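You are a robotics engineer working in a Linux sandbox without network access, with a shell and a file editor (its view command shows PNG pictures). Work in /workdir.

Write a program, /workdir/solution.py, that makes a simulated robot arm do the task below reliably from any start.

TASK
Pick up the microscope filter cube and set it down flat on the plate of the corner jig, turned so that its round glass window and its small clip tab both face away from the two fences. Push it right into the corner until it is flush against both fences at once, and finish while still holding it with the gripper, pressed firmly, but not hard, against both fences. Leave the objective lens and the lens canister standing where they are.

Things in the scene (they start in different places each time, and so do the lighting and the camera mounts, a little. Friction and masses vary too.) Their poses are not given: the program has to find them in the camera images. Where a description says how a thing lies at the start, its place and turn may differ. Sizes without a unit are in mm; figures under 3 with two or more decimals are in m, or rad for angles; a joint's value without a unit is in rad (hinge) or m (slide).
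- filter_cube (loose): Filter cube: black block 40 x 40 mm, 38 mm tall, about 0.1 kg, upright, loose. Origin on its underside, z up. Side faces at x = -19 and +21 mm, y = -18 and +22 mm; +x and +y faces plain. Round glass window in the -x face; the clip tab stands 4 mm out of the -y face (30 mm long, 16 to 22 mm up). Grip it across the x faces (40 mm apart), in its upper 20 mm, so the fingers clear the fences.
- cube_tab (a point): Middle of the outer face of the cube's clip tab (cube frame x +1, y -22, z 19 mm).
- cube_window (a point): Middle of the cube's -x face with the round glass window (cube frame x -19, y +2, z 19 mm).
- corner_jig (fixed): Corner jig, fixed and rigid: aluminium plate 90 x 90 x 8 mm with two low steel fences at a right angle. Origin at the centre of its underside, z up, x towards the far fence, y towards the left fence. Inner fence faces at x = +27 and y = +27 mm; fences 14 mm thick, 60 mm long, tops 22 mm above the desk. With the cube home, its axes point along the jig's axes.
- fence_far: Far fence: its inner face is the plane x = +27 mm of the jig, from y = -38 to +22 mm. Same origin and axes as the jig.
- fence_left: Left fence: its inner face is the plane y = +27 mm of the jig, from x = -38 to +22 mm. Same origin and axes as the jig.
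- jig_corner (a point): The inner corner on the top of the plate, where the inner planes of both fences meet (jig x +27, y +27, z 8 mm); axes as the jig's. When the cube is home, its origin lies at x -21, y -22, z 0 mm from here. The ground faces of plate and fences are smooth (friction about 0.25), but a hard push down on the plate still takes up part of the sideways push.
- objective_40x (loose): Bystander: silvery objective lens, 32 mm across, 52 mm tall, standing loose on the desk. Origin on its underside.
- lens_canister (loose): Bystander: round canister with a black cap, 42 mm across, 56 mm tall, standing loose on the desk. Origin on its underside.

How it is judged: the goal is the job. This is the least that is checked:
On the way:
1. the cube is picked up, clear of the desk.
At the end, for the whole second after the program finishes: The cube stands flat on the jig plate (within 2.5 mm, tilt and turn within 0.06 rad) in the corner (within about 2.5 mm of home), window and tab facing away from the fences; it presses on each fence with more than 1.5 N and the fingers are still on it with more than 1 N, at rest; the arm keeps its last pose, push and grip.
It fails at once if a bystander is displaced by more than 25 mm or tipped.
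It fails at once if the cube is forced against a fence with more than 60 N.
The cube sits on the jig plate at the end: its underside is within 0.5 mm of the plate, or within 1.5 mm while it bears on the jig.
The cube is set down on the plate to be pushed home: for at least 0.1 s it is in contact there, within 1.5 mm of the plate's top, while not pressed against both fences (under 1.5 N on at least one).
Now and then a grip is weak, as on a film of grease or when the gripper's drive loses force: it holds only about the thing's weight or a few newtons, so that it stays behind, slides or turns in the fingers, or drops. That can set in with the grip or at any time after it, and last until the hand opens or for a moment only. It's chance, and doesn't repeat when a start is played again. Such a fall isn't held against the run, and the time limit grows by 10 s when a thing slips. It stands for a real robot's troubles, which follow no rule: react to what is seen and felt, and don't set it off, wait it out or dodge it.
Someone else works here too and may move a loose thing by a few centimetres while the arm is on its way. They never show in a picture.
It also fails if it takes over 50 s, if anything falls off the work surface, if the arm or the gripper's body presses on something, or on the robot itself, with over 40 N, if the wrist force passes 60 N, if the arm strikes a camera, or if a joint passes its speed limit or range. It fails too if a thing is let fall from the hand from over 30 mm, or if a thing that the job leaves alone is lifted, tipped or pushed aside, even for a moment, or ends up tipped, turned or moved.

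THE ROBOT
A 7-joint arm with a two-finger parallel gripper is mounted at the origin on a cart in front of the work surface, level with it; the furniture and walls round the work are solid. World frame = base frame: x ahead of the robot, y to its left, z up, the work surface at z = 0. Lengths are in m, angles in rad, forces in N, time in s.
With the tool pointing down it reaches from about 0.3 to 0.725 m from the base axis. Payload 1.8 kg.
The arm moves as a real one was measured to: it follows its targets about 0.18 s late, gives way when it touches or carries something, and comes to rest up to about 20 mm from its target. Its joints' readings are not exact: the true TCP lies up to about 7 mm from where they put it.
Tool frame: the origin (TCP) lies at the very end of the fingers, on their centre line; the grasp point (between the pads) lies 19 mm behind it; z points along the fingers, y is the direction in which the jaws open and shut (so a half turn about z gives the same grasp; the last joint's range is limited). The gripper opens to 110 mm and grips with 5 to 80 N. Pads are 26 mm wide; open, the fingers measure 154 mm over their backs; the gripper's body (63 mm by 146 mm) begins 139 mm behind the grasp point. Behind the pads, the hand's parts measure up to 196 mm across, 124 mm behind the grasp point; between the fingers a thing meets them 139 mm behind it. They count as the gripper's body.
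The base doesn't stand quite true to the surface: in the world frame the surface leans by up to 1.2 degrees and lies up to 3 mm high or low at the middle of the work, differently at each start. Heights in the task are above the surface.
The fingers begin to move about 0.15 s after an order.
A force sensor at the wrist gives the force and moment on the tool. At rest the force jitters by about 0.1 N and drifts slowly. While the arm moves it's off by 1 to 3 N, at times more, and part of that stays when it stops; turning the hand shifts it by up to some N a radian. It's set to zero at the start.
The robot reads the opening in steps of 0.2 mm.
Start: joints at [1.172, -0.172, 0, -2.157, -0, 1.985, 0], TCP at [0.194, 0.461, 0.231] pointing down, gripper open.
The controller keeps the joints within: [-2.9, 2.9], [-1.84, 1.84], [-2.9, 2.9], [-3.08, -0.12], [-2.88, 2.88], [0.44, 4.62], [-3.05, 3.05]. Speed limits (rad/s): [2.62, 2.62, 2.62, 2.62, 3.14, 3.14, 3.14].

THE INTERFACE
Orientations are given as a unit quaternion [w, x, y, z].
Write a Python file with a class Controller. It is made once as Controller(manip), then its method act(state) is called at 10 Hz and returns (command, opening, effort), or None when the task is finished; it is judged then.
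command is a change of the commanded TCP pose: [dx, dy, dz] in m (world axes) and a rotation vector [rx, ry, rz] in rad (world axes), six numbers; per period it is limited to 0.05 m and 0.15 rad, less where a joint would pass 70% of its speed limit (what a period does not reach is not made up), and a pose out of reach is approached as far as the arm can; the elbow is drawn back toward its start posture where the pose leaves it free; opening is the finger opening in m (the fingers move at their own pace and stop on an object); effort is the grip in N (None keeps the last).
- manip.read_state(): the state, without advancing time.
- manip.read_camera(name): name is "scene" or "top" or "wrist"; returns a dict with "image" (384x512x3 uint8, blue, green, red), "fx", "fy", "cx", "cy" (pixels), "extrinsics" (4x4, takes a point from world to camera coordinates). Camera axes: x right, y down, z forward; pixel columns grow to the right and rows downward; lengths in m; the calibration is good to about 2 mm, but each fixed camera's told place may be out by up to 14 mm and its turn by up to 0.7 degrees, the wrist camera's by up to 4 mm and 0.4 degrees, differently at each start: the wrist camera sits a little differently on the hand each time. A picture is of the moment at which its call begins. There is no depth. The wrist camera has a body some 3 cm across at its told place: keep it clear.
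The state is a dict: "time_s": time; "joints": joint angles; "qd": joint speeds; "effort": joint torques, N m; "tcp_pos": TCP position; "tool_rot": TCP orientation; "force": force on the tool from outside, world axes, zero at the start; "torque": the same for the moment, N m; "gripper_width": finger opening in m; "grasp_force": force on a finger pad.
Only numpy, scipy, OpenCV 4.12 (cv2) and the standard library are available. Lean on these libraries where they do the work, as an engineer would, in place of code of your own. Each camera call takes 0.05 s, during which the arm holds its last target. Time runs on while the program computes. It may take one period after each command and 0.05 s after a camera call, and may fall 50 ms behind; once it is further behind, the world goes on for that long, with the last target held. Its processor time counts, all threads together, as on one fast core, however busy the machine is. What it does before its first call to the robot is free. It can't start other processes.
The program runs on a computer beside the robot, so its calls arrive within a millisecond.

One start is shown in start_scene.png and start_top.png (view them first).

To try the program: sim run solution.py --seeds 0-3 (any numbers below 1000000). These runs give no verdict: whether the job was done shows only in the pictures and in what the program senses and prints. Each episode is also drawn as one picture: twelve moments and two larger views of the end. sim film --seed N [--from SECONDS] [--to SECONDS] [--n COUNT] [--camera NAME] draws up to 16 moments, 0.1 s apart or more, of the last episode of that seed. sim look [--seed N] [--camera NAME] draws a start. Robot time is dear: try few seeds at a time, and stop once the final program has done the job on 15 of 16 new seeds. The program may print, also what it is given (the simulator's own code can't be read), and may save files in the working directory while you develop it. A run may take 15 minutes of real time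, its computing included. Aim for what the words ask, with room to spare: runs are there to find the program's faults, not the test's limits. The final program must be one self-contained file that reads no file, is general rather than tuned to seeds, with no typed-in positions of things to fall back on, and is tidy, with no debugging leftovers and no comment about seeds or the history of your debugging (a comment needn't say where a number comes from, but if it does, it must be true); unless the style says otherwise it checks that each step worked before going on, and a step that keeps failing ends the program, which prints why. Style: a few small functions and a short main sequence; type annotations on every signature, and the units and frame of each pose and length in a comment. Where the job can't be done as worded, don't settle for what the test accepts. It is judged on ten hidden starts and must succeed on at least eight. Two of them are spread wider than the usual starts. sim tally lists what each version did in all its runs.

View /workdir/start_scene.png

View /workdir/start_top.png

```bash
cd /workdir; ls -la; sim --help; sim run --help; sim look --help; sim film --help; python3 -V; nproc
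```

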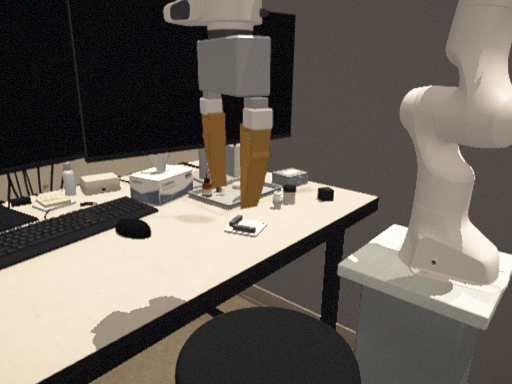

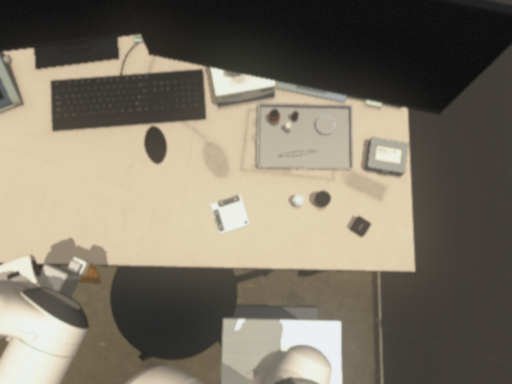

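```text
total 580
drwxr-xr-x  3 agent agent   4096 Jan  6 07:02 .
drwxr-xr-x 23 root  root    4096 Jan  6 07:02 ..
drwxr-xr-x  2 agent agent   4096 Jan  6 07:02 pics
-rw-r--r--  1 agent agent 341081 Jan  1  1970 start_scene.png
-rw-r--r--  1 agent agent 233525 Jan  1  1970 start_top.png
usage: sim [-h] {run,look,film,tally} ...

positional arguments:
  {run,look,film,tally}

options:
  -h, --help            show this help message and exit
usage: sim run [-h] [--seeds SEEDS] [--film] program

positional arguments:
  program

options:
  -h, --help     show this help message and exit
  --seeds SEEDS
  --film
usage: sim look [-h] [--seed SEED] [--camera CAMERA]

options:
  -h, --help       show this help message and exit
  --seed SEED
  --camera CAMERA
usage: sim film [-h] [--seed SEED] [--from START] [--to STOP] [--n N]
                [--camera CAMERA]

options:
  -h, --help       show this help message and exit
  --seed SEED
  --from START
  --to STOP
  --n N
  --camera CAMERA
Python 3.13.15
4
```

```bash
cd /workdir; for s in 0 1 2 3 4 5; do sim look --seed $s --camera top; done; sim look --seed 0 --camera wrist; ls pics; sim tally; python3 -c "import cv2,scipy,numpy;print(cv2.__version__,scipy.__version__,numpy.__version__)"; pip list 2>/dev/null
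```

```text
picture: /workdir/pics/look_1.png
picture: /workdir/pics/look_2.png
picture: /workdir/pics/look_3.png
picture: /workdir/pics/look_4.png
picture: /workdir/pics/look_5.png
picture: /workdir/pics/look_6.png
picture: /workdir/pics/look_7.png
look_1.png
look_2.png
look_3.png
look_4.png
look_5.png
look_6.png
look_7.png
no runs yet
4.12.0 1.16.1 2.3.5
```

```bash
cd /workdir; python3 -c "
import cv2,numpy as np
I=[cv2.imread(f'pics/look_{i}.png') for i in range(1,7)]
print(I[0].shape)
cv2.imwrite('m.png',np.vstack([np.hstack(I[:3]),np.hstack(I[3:])]))"
```

View /workdir/m.png

View /workdir/pics/look_7.png

```text
(384, 512, 3)
```

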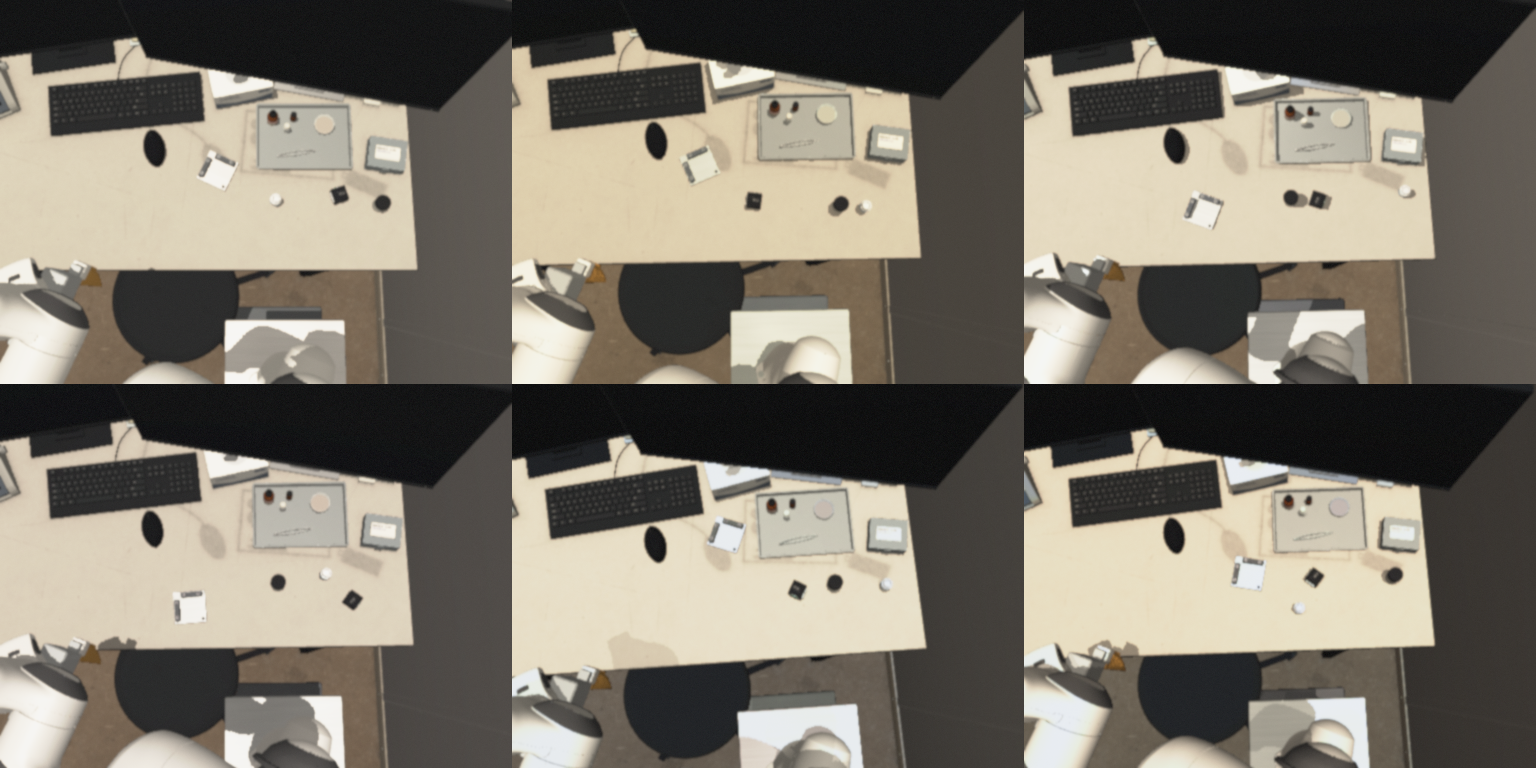

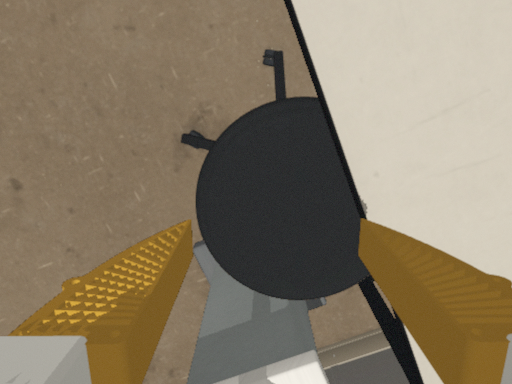

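```bash
cd /workdir; mkdir -p d; cat > e0.py <<'E'
import numpy as np, pickle, time
np.set_printoptions(precision=4,suppress=True)
class Controller:
    def __init__(s,m): s.m=m
    def act(s,st):
        print(st)
        o={}
        for n in ['top','scene','wrist']:
            c=s.m.read_camera(n); o[n]=c
            print(n,c['fx'],c['fy'],c['cx'],c['cy']); print(np.linalg.inv(c['extrinsics']))
        o['st']=st
        pickle.dump(o,open('d/e0.pkl','wb'))
        return None
E
sim run e0.py --seeds 0; ls d
```

```text
seed 0: ran (1.45 s)
  peaks (forces smoothed over 0.04 s; joint_speed as a share of its limit): {'wrist_N': 0.05, 'joint_speed': 0.0}
  printed:
    {'time_s': 0.0, 'joints': array([ 1.172 , -0.1667,  0.    , -2.1561,  0.    ,  1.9854,  0.    ]), 'qd': array([-0.0009, -0.0003, -0.0007,  0.0001,  0.0004,  0.0015, -0.0002]), 'effort': array([ -0.1465, -28.0488,  -0.2875,  25.3924,   0.7302,   2.6862,
            -0.0497]), 'tcp_pos': array([0.1941, 0.4607, 0.229 ]), 'tool_rot': array([ 0.0011,  0.8332,  0.553 , -0.0017]), 'force': array([0., 0., 0.]), 'torque': array([-0.0032, -0.0021, -0.0049]), 'grasp_force': 0.0, 'gripper_width': 0.11055}
    top 479.4961693285183 479.4961693285183 258.56800299202985 191.03267703195576
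    [[-0.0101 -0.9791  0.2029  0.2349]
     [-0.9999  0.0121  0.0084  0.0569]
     [-0.0107 -0.2028 -0.9792  1.3384]
     [ 0.      0.      0.      1.    ]]
    scene 392.7321609275859 392.7321609275859 252.53849673528052 193.17446688258448
    [[-0.7915 -0.182   0.5834 -0.2003]
     [-0.6103  0.2847 -0.7392  0.869 ]
     [-0.0316 -0.9412 -0.3364  0.4218]
     [ 0.      0.      0.      1.    ]]
    wrist 355.80810165468506 355.80810165468506 256.9984380802642 193.88480045399567
    [[ 0.9216 -0.3753 -0.099   0.2172]
     [-0.3881 -0.8907 -0.2368  0.5441]
     [ 0.0006  0.2567 -0.9665  0.4495]
     [ 0.      0.      0.      1.    ]]
1 run
e0.pkl
```

```bash
cd /workdir; cat > e1.py <<'E'
import numpy as np, pickle, time
from scipy.spatial.transform import Rotation as R
np.set_printoptions(precision=4,suppress=True)
def rot(st): q=st['tool_rot']; return R.from_quat([q[1],q[2],q[3],q[0]])
def down(y): return R.from_euler('z',y)*R.from_euler('x',np.pi)
def bp(c,u,v,z):
    T=np.linalg.inv(c['extrinsics']); d=T[:3,:3]@[(u-c['cx'])/c['fx'],(v-c['cy'])/c['fy'],1]
    return T[:3,3]+d*(z-T[2,3])/d[2]
class Controller:
    def __init__(s,m): s.m=m; s.g=s.main(); s.log=[]; s.pics=[]; s.w=0.11
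    def act(s,st):
        s.st=st
        try: c=next(s.g)
        except StopIteration:
            pickle.dump((s.log,s.pics),open('d/e1.pkl','wb')); return None
        s.log.append((st,s.p.copy(),s.r.as_rotvec())); return c
    def go(s,p,y,T,hold=8):
        p0,r0=s.p.copy(),s.r; dr=(down(y)*r0.inv()).as_rotvec(); n=int(T*10); a0=0
        for i in range(1,n+1):
            t=i/n; a=t*t*(3-2*t); d=np.r_[(np.array(p)-p0)*(a-a0),dr*(a-a0)]; a0=a
            s.p=s.p+d[:3]; s.r=R.from_rotvec(d[3:])*s.r
            yield d,s.w,None
        for i in range(hold): yield np.zeros(6),s.w,None
        print(round(s.st['time_s'],1),s.p,s.st['tcp_pos']-s.p,(rot(s.st)*s.r.inv()).as_rotvec(),s.st['force'])
        s.pics.append((s.m.read_state(),s.m.read_camera('wrist')))
    def main(s):
        s.p=s.st['tcp_pos'].copy(); s.r=rot(s.st)
        c=s.m.read_camera('top'); cu=bp(c,339,194,.038); j=bp(c,217,170,.008); print(cu,j)
        yield from s.go([j[0]-.03,j[1],.15],0.8,2.2)
        yield from s.go([j[0]-.03,j[1],.08],0.0,1.5)
        yield from s.go([cu[0]-.03,cu[1],.18],0.0,2)
        yield from s.go([cu[0]-.0,cu[1],.08],0.0,1.2)
        s.w=0.06
        yield from s.go([cu[0]-.0,cu[1],.08],1.57,2)
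        yield from s.go([cu[0]-.0,cu[1]+.06,.08],1.57,1)
        yield from s.go([cu[0]-.0,cu[1]-.06,.08],-1.57,3.5)
        yield from s.go([cu[0]-.13,cu[1],.08],0,2)
        yield from s.go([cu[0]+.05,cu[1],.10],0,1.5)
E
sim run e1.py --seeds 0
cat > v1.py <<'E'
import pickle,cv2,numpy as np
from scipy.spatial.transform import Rotation as R
np.set_printoptions(precision=4,suppress=True,linewidth=160)
L,P=pickle.load(open('d/e1.pkl','rb'))
I=[c['image'] for s,c in P]
cv2.imwrite('m.png',np.vstack([np.hstack(I[i:i+3]) for i in (0,3,6)]))
for s,c in P:
    q=s['tool_rot'];Rt=R.from_quat([*q[1:],q[0]]);T=np.linalg.inv(c['extrinsics'])
    print(Rt.inv().apply(T[:3,3]-s['tcp_pos']),(Rt.inv()*R.from_matrix(T[:3,:3])).as_rotvec())
E
python3 v1.py
```

View /workdir/m.png

```text
seed 0: ran (25.9 s)
  peaks (forces smoothed over 0.04 s; joint_speed as a share of its limit): {'wrist_N': 1.13, 'joint_speed': 0.4}
  printed:
    [ 0.4932 -0.154   0.038 ] [0.5735 0.1866 0.008 ]
    3.0 [0.5435 0.1866 0.15  ] [-0.0073 -0.0033 -0.0022] [-0.0093  0.0087 -0.0053] [ 3.2979 -1.3283 -0.2734]
    5.4 [0.5435 0.1866 0.08  ] [-0.0023 -0.0027  0.0002] [-0.0123  0.0135  0.0212] [ 6.8697 -6.5994 -0.5216]
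    8.2 [ 0.4632 -0.154   0.18  ] [ 0.0044 -0.0004 -0.006 ] [-0.0042 -0.0122 -0.0139] [ 7.1303 -7.3639  0.2892]
    10.3 [ 0.4932 -0.154   0.08  ] [-0.0071 -0.0004 -0.002 ] [-0.0068  0.0206 -0.0095] [ 7.2855 -7.4546  0.12  ]
    13.2 [ 0.4932 -0.154   0.08  ] [-0.0069  0.0006 -0.0022] [-0.0001  0.0189 -0.0113] [-3.2149  0.1211  0.2476]
    15.0 [ 0.4932 -0.094   0.08  ] [-0.     -0.0038 -0.0056] [0.004  0.0274 0.0221] [-3.9106 -0.2542  0.0495]
    19.4 [ 0.4932 -0.214   0.08  ] [-0.0063 -0.0012 -0.0014] [-0.0119  0.006   0.0232] [  0.3751 -17.8104  -0.3277]
    22.2 [ 0.3632 -0.154   0.08  ] [-0.0012  0.001  -0.0019] [ 0.0139  0.0227 -0.0178] [ 7.3076 -6.9311 -0.2165]
    24.6 [ 0.5432 -0.154   0.1   ] [-0.0013 -0.0053 -0.0034] [-0.011  -0.0152  0.0207] [ 7.4253 -7.0002 -0.1523]
seed 0 drawn, picture: /workdir/pics/film_2_0.png
1 run
[ 0.0849 -0.0111 -0.2209] [-0.2012 -0.2001  1.5614]
[ 0.0849 -0.0111 -0.2209] [-0.2012 -0.2001  1.5614]
[ 0.0849 -0.0111 -0.2209] [-0.2012 -0.2001  1.5614]
[ 0.0849 -0.0111 -0.2209] [-0.2012 -0.2001  1.5614]
[ 0.0849 -0.0111 -0.2209] [-0.2012 -0.2001  1.5614]
[ 0.0849 -0.0111 -0.2209] [-0.2012 -0.2001  1.5614]
[ 0.0849 -0.0111 -0.2209] [-0.2012 -0.2001  1.5614]
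[ 0.0849 -0.0111 -0.2209] [-0.2012 -0.2001  1.5614]
[ 0.0849 -0.0111 -0.2209] [-0.2012 -0.2001  1.5614]
```

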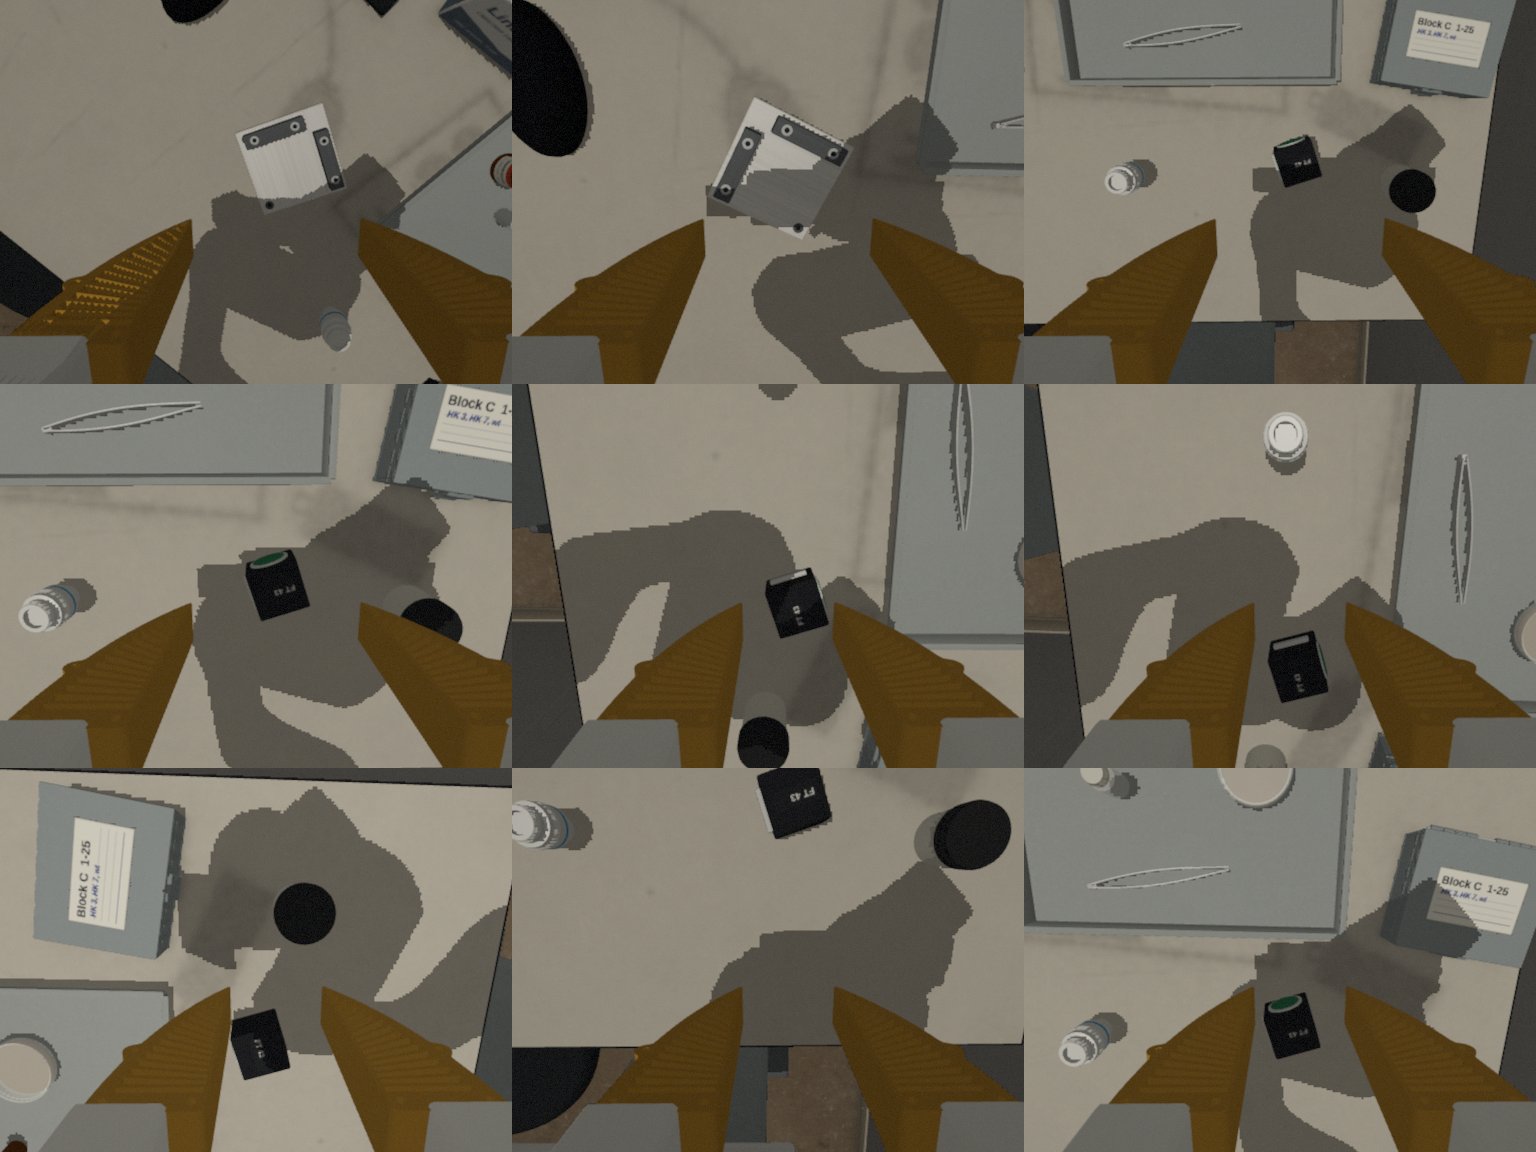

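```bash
cd /workdir; cat > v2.py <<'E'
import pickle,cv2,numpy as np
L,P=pickle.load(open('d/e1.pkl','rb'))
I=[c['image'] for s,c in P]
cs=[(2,273,160),(3,277,200),(4,285,218),(5,274,283),(6,260,276),(7,282,48),(8,267,257)]
T=[]
for i,u,v in cs:
    x=I[i][v-48:v+48,u-48:u+48]; x=(255*(x/255.)**.55).astype(np.uint8); T.append(cv2.resize(x,None,fx=4,fy=4,interpolation=cv2.INTER_CUBIC)); 
T.append(T[0]*0)
a=np.vstack([np.hstack(T[:4]),np.hstack(T[4:])])
J=[cv2.resize(I[i][v-80:v+80,u-96:u+96],None,fx=4,fy=4,interpolation=cv2.INTER_CUBIC) for i,u,v in[(0,290,160),(1,266,168)]]
cv2.imwrite('m.png',np.vstack([a,np.hstack(J)]))
print(I[3][195:200,270:275],I[3][140:142,270:272],I[3][100:102,100:102])
for s,p,r in L[25:135]: print(round(s['time_s'],2),np.round(p*1000,1),np.round((s['tcp_pos']-p)*1000,1),np.round(s['force'],1),np.round(s['torque'],2))
E
python3 v2.py
```

View /workdir/m.png

```text
[[[21 20 14]
  [15 19 20]
  [ 8 13 13]
  [16  7  8]
  [20 21 19]]

 [[14  6  8]
  [17 12 15]
  [18 17 14]
  [18 19 15]
  [16 17 13]]

 [[23 18 19]
  [15 15 13]
  [13 13 15]
  [10  7 11]
  [16 13 15]]

 [[12 15 15]
  [15 14  4]
  [ 5  3 11]
  [17 10  8]
  [18 15 12]]

 [[18 13 13]
  [25 22 20]
  [ 9 12 13]
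  [21 18 17]
  [18 19 21]]] [[[132 144 151]
  [133 147 154]]

 [[130 144 151]
  [133 148 154]]] [[[123 131 129]
  [121 127 126]]

 [[ 94 101 102]
  [ 91  98  98]]]
2.55 [543.5 186.6 150. ] [-7.1 -6.6 -2.4] [ 3.3 -1.4 -0.4] [-0.03 -0.15 -0.01]
2.65 [543.5 186.6 150. ] [-7.2 -4.9 -2.2] [ 3.4 -1.2 -0.2] [-0.02 -0.13 -0.04]
2.75 [543.5 186.6 150. ] [-7.3 -3.8 -2.1] [ 3.  -0.9 -0.6] [-0.01 -0.12 -0.02]
2.85 [543.5 186.6 150. ] [-7.3 -3.3 -2.1] [ 2.9 -1.4 -0.2] [-0.03 -0.13 -0.02]
2.95 [543.5 186.6 150. ] [-7.3 -3.3 -2.1] [ 3.2 -1.2 -0.2] [-0.04 -0.13  0.01]
3.05 [543.5 186.6 149.1] [-7.3 -3.3 -1.3] [ 3.3 -1.3 -0.3] [-0.03 -0.14 -0.03]
3.2 [543.5 186.6 146.6] [-7.3 -3.1  1.1] [ 3.2 -1.4 -0.3] [-0.03 -0.14 -0.02]
3.3 [543.5 186.6 142.7] [-7.3 -3.1  4.9] [ 3.3 -1.2 -0.2] [-0.02 -0.14 -0.03]
3.4 [543.5 186.6 137.7] [-7.3 -3.4  9.6] [ 2.8 -1.4  0.3] [-0.04 -0.12 -0.  ]
3.5 [543.5 186.6 131.9] [-7.3 -4.1 14.4] [ 3.5 -1.  -0.3] [-0.05 -0.12 -0.01]
3.6 [543.5 186.6 125.4] [-6.5 -4.3 18.4] [ 2.9 -1.6 -0.9] [-0.06 -0.16 -0.01]
3.7 [543.5 186.6 118.5] [-5.1 -4.  21.3] [ 4.  -2.4  0.5] [-0.05 -0.15 -0.03]
3.8 [543.5 186.6 111.5] [-3.6 -3.5 22.7] [ 5.  -2.7  0.8] [-0.06 -0.19 -0.03]
3.9 [543.5 186.6 104.6] [-2.6 -3.4 22.6] [ 5.2 -3.2 -1.1] [-0.06 -0.21 -0.03]
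4.0 [543.5 186.6  98.1] [-2.2 -3.5 21.6] [ 4.4 -2.5 -0.4] [-0.06 -0.21 -0.05]
4.1 [543.5 186.6  92.3] [-2.  -3.8 20. ] [ 6.2 -4.5 -0.2] [-0.09 -0.25 -0.05]
4.2 [543.5 186.6  87.3] [-1.9 -3.9 17.9] [ 7.  -5.3  0.7] [-0.09 -0.24 -0.05]
4.3 [543.5 186.6  83.4] [-1.9 -4.  15.3] [ 6.8 -5.4 -0. ] [-0.13 -0.27 -0.07]
4.4 [543.5 186.6  80.9] [-1.9 -4.1 12.1] [ 5.9 -5.2 -0.4] [-0.15 -0.28 -0.07]
4.5 [543.5 186.6  80. ] [-2.  -4.2  8.1] [ 6.9 -6.1 -0.9] [-0.15 -0.29 -0.08]
4.6 [543.5 186.6  80. ] [-2.  -4.3  4.3] [ 7.3 -6.  -0.4] [-0.15 -0.29 -0.07]
4.7 [543.5 186.6  80. ] [-2.  -4.3  1.8] [ 6.8 -7.  -0.1] [-0.15 -0.3  -0.07]
4.8 [543.5 186.6  80. ] [-2.  -4.1  0.8] [ 6.9 -6.8 -0.8] [-0.17 -0.29 -0.07]
4.9 [543.5 186.6  80. ] [-2.  -3.9  0.6] [ 7.2 -6.8 -0.4] [-0.17 -0.31 -0.07]
5.0 [543.5 186.6  80. ] [-2.  -3.8  0.5] [ 7.  -6.8 -0.4] [-0.17 -0.29 -0.07]
5.1 [543.5 186.6  80. ] [-2.  -3.6  0.4] [ 6.8 -6.8 -0.5] [-0.18 -0.3  -0.06]
5.2 [543.5 186.6  80. ] [-2.1 -3.3  0.3] [ 6.8 -7.2 -0.4] [-0.19 -0.29 -0.07]
5.3 [543.5 186.6  80. ] [-2.2 -3.   0.3] [ 7.2 -6.9 -0.4] [-0.18 -0.29 -0.06]
5.4 [542.9 184.2  80.7] [-1.7 -0.3 -0.6] [ 6.9 -6.6 -0.5] [-0.17 -0.31 -0.07]
5.55 [541.3 177.1  82.8] [-0.1  7.1 -2.7] [ 7.1 -6.9  0. ] [-0.17 -0.31 -0.06]
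5.65 [538.6 165.9  86.1] [ 2.6 17.9 -6.1] [ 6.6 -6.5 -0.1] [-0.15 -0.27 -0.08]
5.75 [535.2 151.2  90.4] [  6.6  30.5 -10.5] [ 7.2 -6.5  0.2] [-0.09 -0.3  -0.07]
5.85 [531.  133.4  95.6] [ 11.4  42.7 -16.1] [ 7.5 -6.3 -0.7] [-0.08 -0.34 -0.09]
5.95 [526.2 113.1 101.6] [ 15.7  53.5 -21.5] [ 8.6 -6.1 -0.1] [-0.08 -0.35 -0.09]
6.05 [520.9  90.7 108.2] [ 19.7  62.3 -25.2] [ 7.4 -6.1 -0.5] [-0.11 -0.34 -0.09]
6.15 [515.3  66.7 115.2] [ 23.6  68.4 -27.2] [ 6.8 -5.9  0.2] [-0.1  -0.33 -0.07]
6.25 [509.4  41.8 122.5] [ 27.4  71.9 -27.9] [ 6.1 -7.1  0.1] [-0.14 -0.32 -0.08]
6.35 [503.4  16.3 130. ] [ 30.7  73.3 -27.9] [ 6.5 -7.3  0.8] [-0.17 -0.29 -0.07]
6.45 [497.4  -9.1 137.5] [ 32.8  73.3 -27.7] [ 7.2 -6.4 -0.5] [-0.19 -0.3  -0.08]
6.55 [491.5 -34.1 144.8] [ 32.8  71.8 -27.2] [ 5.3 -8.5 -0.7] [-0.22 -0.27 -0.08]
6.65 [485.8 -58.  151.8] [ 31.6  69.2 -26.3] [ 8.6 -7.6 -0.4] [-0.24 -0.26 -0.09]
6.75 [480.6 -80.4 158.4] [ 30.   65.5 -24.8] [ 7.3 -7.8  0.1] [-0.24 -0.26 -0.09]
6.85 [ 475.8 -100.8  164.4] [ 27.9  60.5 -22.9] [ 8.7 -7.5  1.5] [-0.25 -0.24 -0.08]
6.95 [ 471.6 -118.6  169.6] [ 25.6  54.4 -20.7] [ 6.6 -7.4  0.8] [-0.27 -0.25 -0.09]
7.05 [ 468.1 -133.3  173.9] [ 22.9  47.  -18.2] [ 7.2 -8.3  1.1] [-0.29 -0.24 -0.09]
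7.15 [ 465.5 -144.4  177.2] [ 19.7  38.5 -15.8] [ 7.9 -6.7  1.9] [-0.32 -0.25 -0.1 ]
7.25 [ 463.8 -151.5  179.3] [ 15.8  28.9 -13.6] [ 6.6 -7.3 -0.8] [-0.33 -0.22 -0.09]
7.35 [ 463.2 -154.   180. ] [ 11.6  18.1 -11.1] [ 7.8 -7.9  1. ] [-0.32 -0.23 -0.08]
7.45 [ 463.2 -154.   180. ] [ 7.9  8.6 -8.9] [ 6.7 -6.9  0. ] [-0.34 -0.2  -0.09]
7.55 [ 463.2 -154.   180. ] [ 5.6  2.7 -7.6] [ 7.4 -7.2  0.1] [-0.31 -0.2  -0.08]
7.65 [ 463.2 -154.   180. ] [ 4.6 -0.1 -7.1] [ 6.9 -7.6  0. ] [-0.32 -0.22 -0.1 ]
7.75 [ 463.2 -154.   180. ] [ 4.4 -0.5 -7. ] [ 7.1 -7.  -0.1] [-0.25 -0.24 -0.09]
7.85 [ 463.2 -154.   180. ] [ 4.6  0.1 -6.8] [ 7.5 -6.9  0.2] [-0.23 -0.24 -0.09]
7.95 [ 463.2 -154.   180. ] [ 4.8  0.6 -6.5] [ 7.3 -6.8  0.1] [-0.23 -0.23 -0.09]
8.05 [ 463.2 -154.   180. ] [ 4.8  0.5 -6.3] [ 7.4 -6.7 -0.1] [-0.22 -0.24 -0.09]
8.15 [ 463.2 -154.   180. ] [ 4.6  0.1 -6.2] [ 7.1 -7.   0.1] [-0.23 -0.24 -0.09]
8.25 [ 463.8 -154.   178. ] [ 3.9 -0.4 -4. ] [ 7.1 -7.4  0.3] [-0.23 -0.22 -0.09]
8.4 [ 465.5 -154.   172.6] [ 2.  -1.1  1.6] [ 7.  -7.3  0.3] [-0.23 -0.22 -0.1 ]
8.5 [ 467.9 -154.   164.4] [-0.5 -1.4 10. ] [ 7.3 -7.   0.2] [-0.22 -0.23 -0.09]
8.6 [ 471.  -154.   154.1] [-3.7 -1.6 20.2] [ 7.2 -7.2  0.3] [-0.21 -0.23 -0.1 ]
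8.7 [ 474.5 -154.   142.4] [-7.8 -1.5 30.1] [ 7.  -7.5  0.9] [-0.21 -0.26 -0.1 ]
8.8 [ 478.2 -154.   130. ] [-12.9  -1.1  37.2] [ 7.3 -6.8  0.2] [-0.21 -0.2  -0.08]
8.9 [ 481.9 -154.   117.6] [-15.1  -0.6  40.9] [ 7.  -7.9  0.2] [-0.23 -0.25 -0.08]
9.0 [ 485.5 -154.   105.9] [-15.2  -0.5  40.9] [ 6.7 -8.   1.1] [-0.23 -0.26 -0.08]
9.1 [ 488.5 -154.    95.6] [-14.6  -0.4  37.8] [ 6.4 -7.4 -0.2] [-0.23 -0.29 -0.08]
9.2 [ 491.  -154.    87.4] [-13.5  -0.4  32.4] [ 7.4 -7.9 -0.8] [-0.2  -0.3  -0.08]
9.3 [ 492.6 -154.    82. ] [-11.8  -0.4  25.2] [ 7.  -7.5 -1. ] [-0.22 -0.33 -0.09]
9.4 [ 493.2 -154.    80. ] [-9.8 -0.4 16.1] [ 6.2 -7.3  0.5] [-0.22 -0.32 -0.09]
9.5 [ 493.2 -154.    80. ] [-8.1 -0.4  7.2] [ 6.8 -6.9 -0.6] [-0.2  -0.33 -0.07]
9.6 [ 493.2 -154.    80. ] [-7.4 -0.4  1.1] [ 8.  -7.7  0.2] [-0.22 -0.33 -0.07]
9.7 [ 493.2 -154.    80. ] [-7.3 -0.4 -1.6] [ 7.3 -7.3 -0.8] [-0.23 -0.32 -0.08]
9.8 [ 493.2 -154.    80. ] [-7.2 -0.5 -1.9] [ 7.2 -7.2 -0.1] [-0.23 -0.32 -0.07]
9.9 [ 493.2 -154.    80. ] [-7.1 -0.6 -1.9] [ 7.1 -7.2 -0.2] [-0.22 -0.29 -0.08]
10.0 [ 493.2 -154.    80. ] [-7.1 -0.6 -1.9] [ 7.2 -7.4  0. ] [-0.24 -0.32 -0.08]
10.1 [ 493.2 -154.    80. ] [-7.1 -0.6 -2. ] [ 7.2 -7.4  0.1] [-0.21 -0.32 -0.07]
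10.2 [ 493.2 -154.    80. ] [-7.1 -0.5 -2. ] [ 7.2 -7.3 -0. ] [-0.23 -0.32 -0.08]
10.3 [ 493.2 -154.    80. ] [-7.1 -0.4 -2. ] [ 7.3 -7.5  0.1] [-0.22 -0.31 -0.08]
10.45 [ 493.2 -154.    80. ] [-7.1 -0.3 -2. ] [ 7.2 -7.1 -0.1] [-0.23 -0.32 -0.09]
10.55 [ 493.2 -154.    80. ] [-7.1 -0.3 -2. ] [ 7.3 -7.1  0.1] [-0.23 -0.31 -0.08]
10.65 [ 493.2 -154.    80. ] [-7.  -0.2 -2. ] [ 7.5 -7.3  0.3] [-0.22 -0.32 -0.07]
10.75 [ 493.2 -154.    80. ] [-7.  -0.2 -2. ] [ 6.7 -7.2  0.3] [-0.2  -0.29 -0.08]
10.85 [ 493.2 -154.    80. ] [-7.1 -0.3 -2.1] [ 6.4 -6.6 -0.6] [-0.18 -0.29 -0.06]
10.95 [ 493.2 -154.    80. ] [-7.1 -0.4 -2.1] [ 7.5 -6.  -0.4] [-0.18 -0.31 -0.08]
11.05 [ 493.2 -154.    80. ] [-7.2 -0.6 -2.1] [ 7.6 -4.6 -0.1] [-0.17 -0.26 -0.06]
11.15 [ 493.2 -154.    80. ] [-7.2 -0.7 -2.1] [ 5.3 -4.  -0.7] [-0.13 -0.25 -0.06]
11.25 [ 493.2 -154.    80. ] [-7.2 -0.7 -2.1] [ 5.4 -2.8  0.3] [-0.12 -0.22 -0.03]
11.35 [ 493.2 -154.    80. ] [-7.2 -0.7 -2.1] [ 4.1 -2.7  0.3] [-0.08 -0.19 -0.03]
11.45 [ 493.2 -154.    80. ] [-7.2 -0.6 -2.1] [ 4.1 -2.5 -1.3] [-0.07 -0.16 -0.02]
11.55 [ 493.2 -154.    80. ] [-7.2 -0.6 -2.2] [ 2.8 -1.3 -0.4] [-0.06 -0.13 -0.01]
11.65 [ 493.2 -154.    80. ] [-7.2 -0.6 -2.2] [ 2.8 -0.9  1.1] [-0.05 -0.11 -0.01]
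11.75 [ 493.2 -154.    80. ] [-7.2 -0.6 -2.2] [ 1.5 -1.5  0.3] [-0.04 -0.06 -0.01]
11.85 [ 493.2 -154.    80. ] [-7.2 -0.5 -2.2] [-0.1 -0.8  0.7] [-0.07 -0.04 -0.01]
11.95 [ 493.2 -154.    80. ] [-7.2 -0.4 -2.2] [ 0.9 -0.5 -0.4] [-0.06 -0.03 -0.01]
12.05 [ 493.2 -154.    80. ] [-7.2 -0.4 -2.2] [-1.4  0.6 -0.7] [-0.05  0.02  0.  ]
12.15 [ 493.2 -154.    80. ] [-7.1 -0.2 -2.2] [-1.2  0.  -0.1] [-0.05  0.03  0.02]
12.25 [ 493.2 -154.    80. ] [-7.1 -0.1 -2.2] [-2.8  1.1  0.2] [-0.05  0.08  0.02]
12.35 [ 493.2 -154.    80. ] [-7.1 -0.  -2.2] [-2.9  0.7  0.1] [-0.05  0.08  0.02]
12.45 [ 493.2 -154.    80. ] [-7.   0.1 -2.2] [-4.   0.3  0.5] [-0.07  0.07  0.01]
12.55 [ 493.2 -154.    80. ] [-7.   0.3 -2.2] [-3.4  0.4  0.5] [-0.07  0.06 -0.  ]
12.65 [ 493.2 -154.    80. ] [-6.9  0.4 -2.2] [-3.4  0.3  0.3] [-0.06  0.08  0.01]
12.75 [ 493.2 -154.    80. ] [-6.9  0.6 -2.2] [-3.7  0.2  0.4] [-0.06  0.08  0.  ]
12.85 [ 493.2 -154.    80. ] [-6.9  0.6 -2.2] [-3.5  0.3  0.2] [-0.06  0.07 -0.  ]
12.95 [ 493.2 -154.    80. ] [-6.9  0.6 -2.2] [-3.5  0.2  0.2] [-0.07  0.07  0.  ]
13.05 [ 493.2 -154.    80. ] [-6.9  0.6 -2.2] [-3.3  0.1  0.3] [-0.06  0.09  0.01]
13.15 [ 493.2 -152.3   80. ] [-6.9 -1.1 -2.2] [-3.2  0.1  0.2] [-0.06  0.07  0.01]
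13.3 [ 493.2 -147.7   80. ] [-6.9 -5.6 -2.2] [-3.4 -0.   0. ] [-0.08  0.08 -0.01]
13.4 [ 493.2 -141.    80. ] [ -6.8 -12.   -2.2] [-3.7 -0.   0.2] [-0.09  0.09  0.01]
13.5 [ 493.2 -132.9   80. ] [ -6.3 -18.6  -2.2] [-4.1  0.   0.2] [-0.11  0.11  0.  ]
13.6 [ 493.2 -124.    80. ] [ -5.3 -24.2  -2.2] [-3.8 -0.3 -0.4] [-0.11  0.09  0.02]
13.7 [ 493.2 -115.1   80. ] [ -3.7 -27.9  -2.2] [-3.9 -0.5  0. ] [-0.11  0.1   0.02]
```

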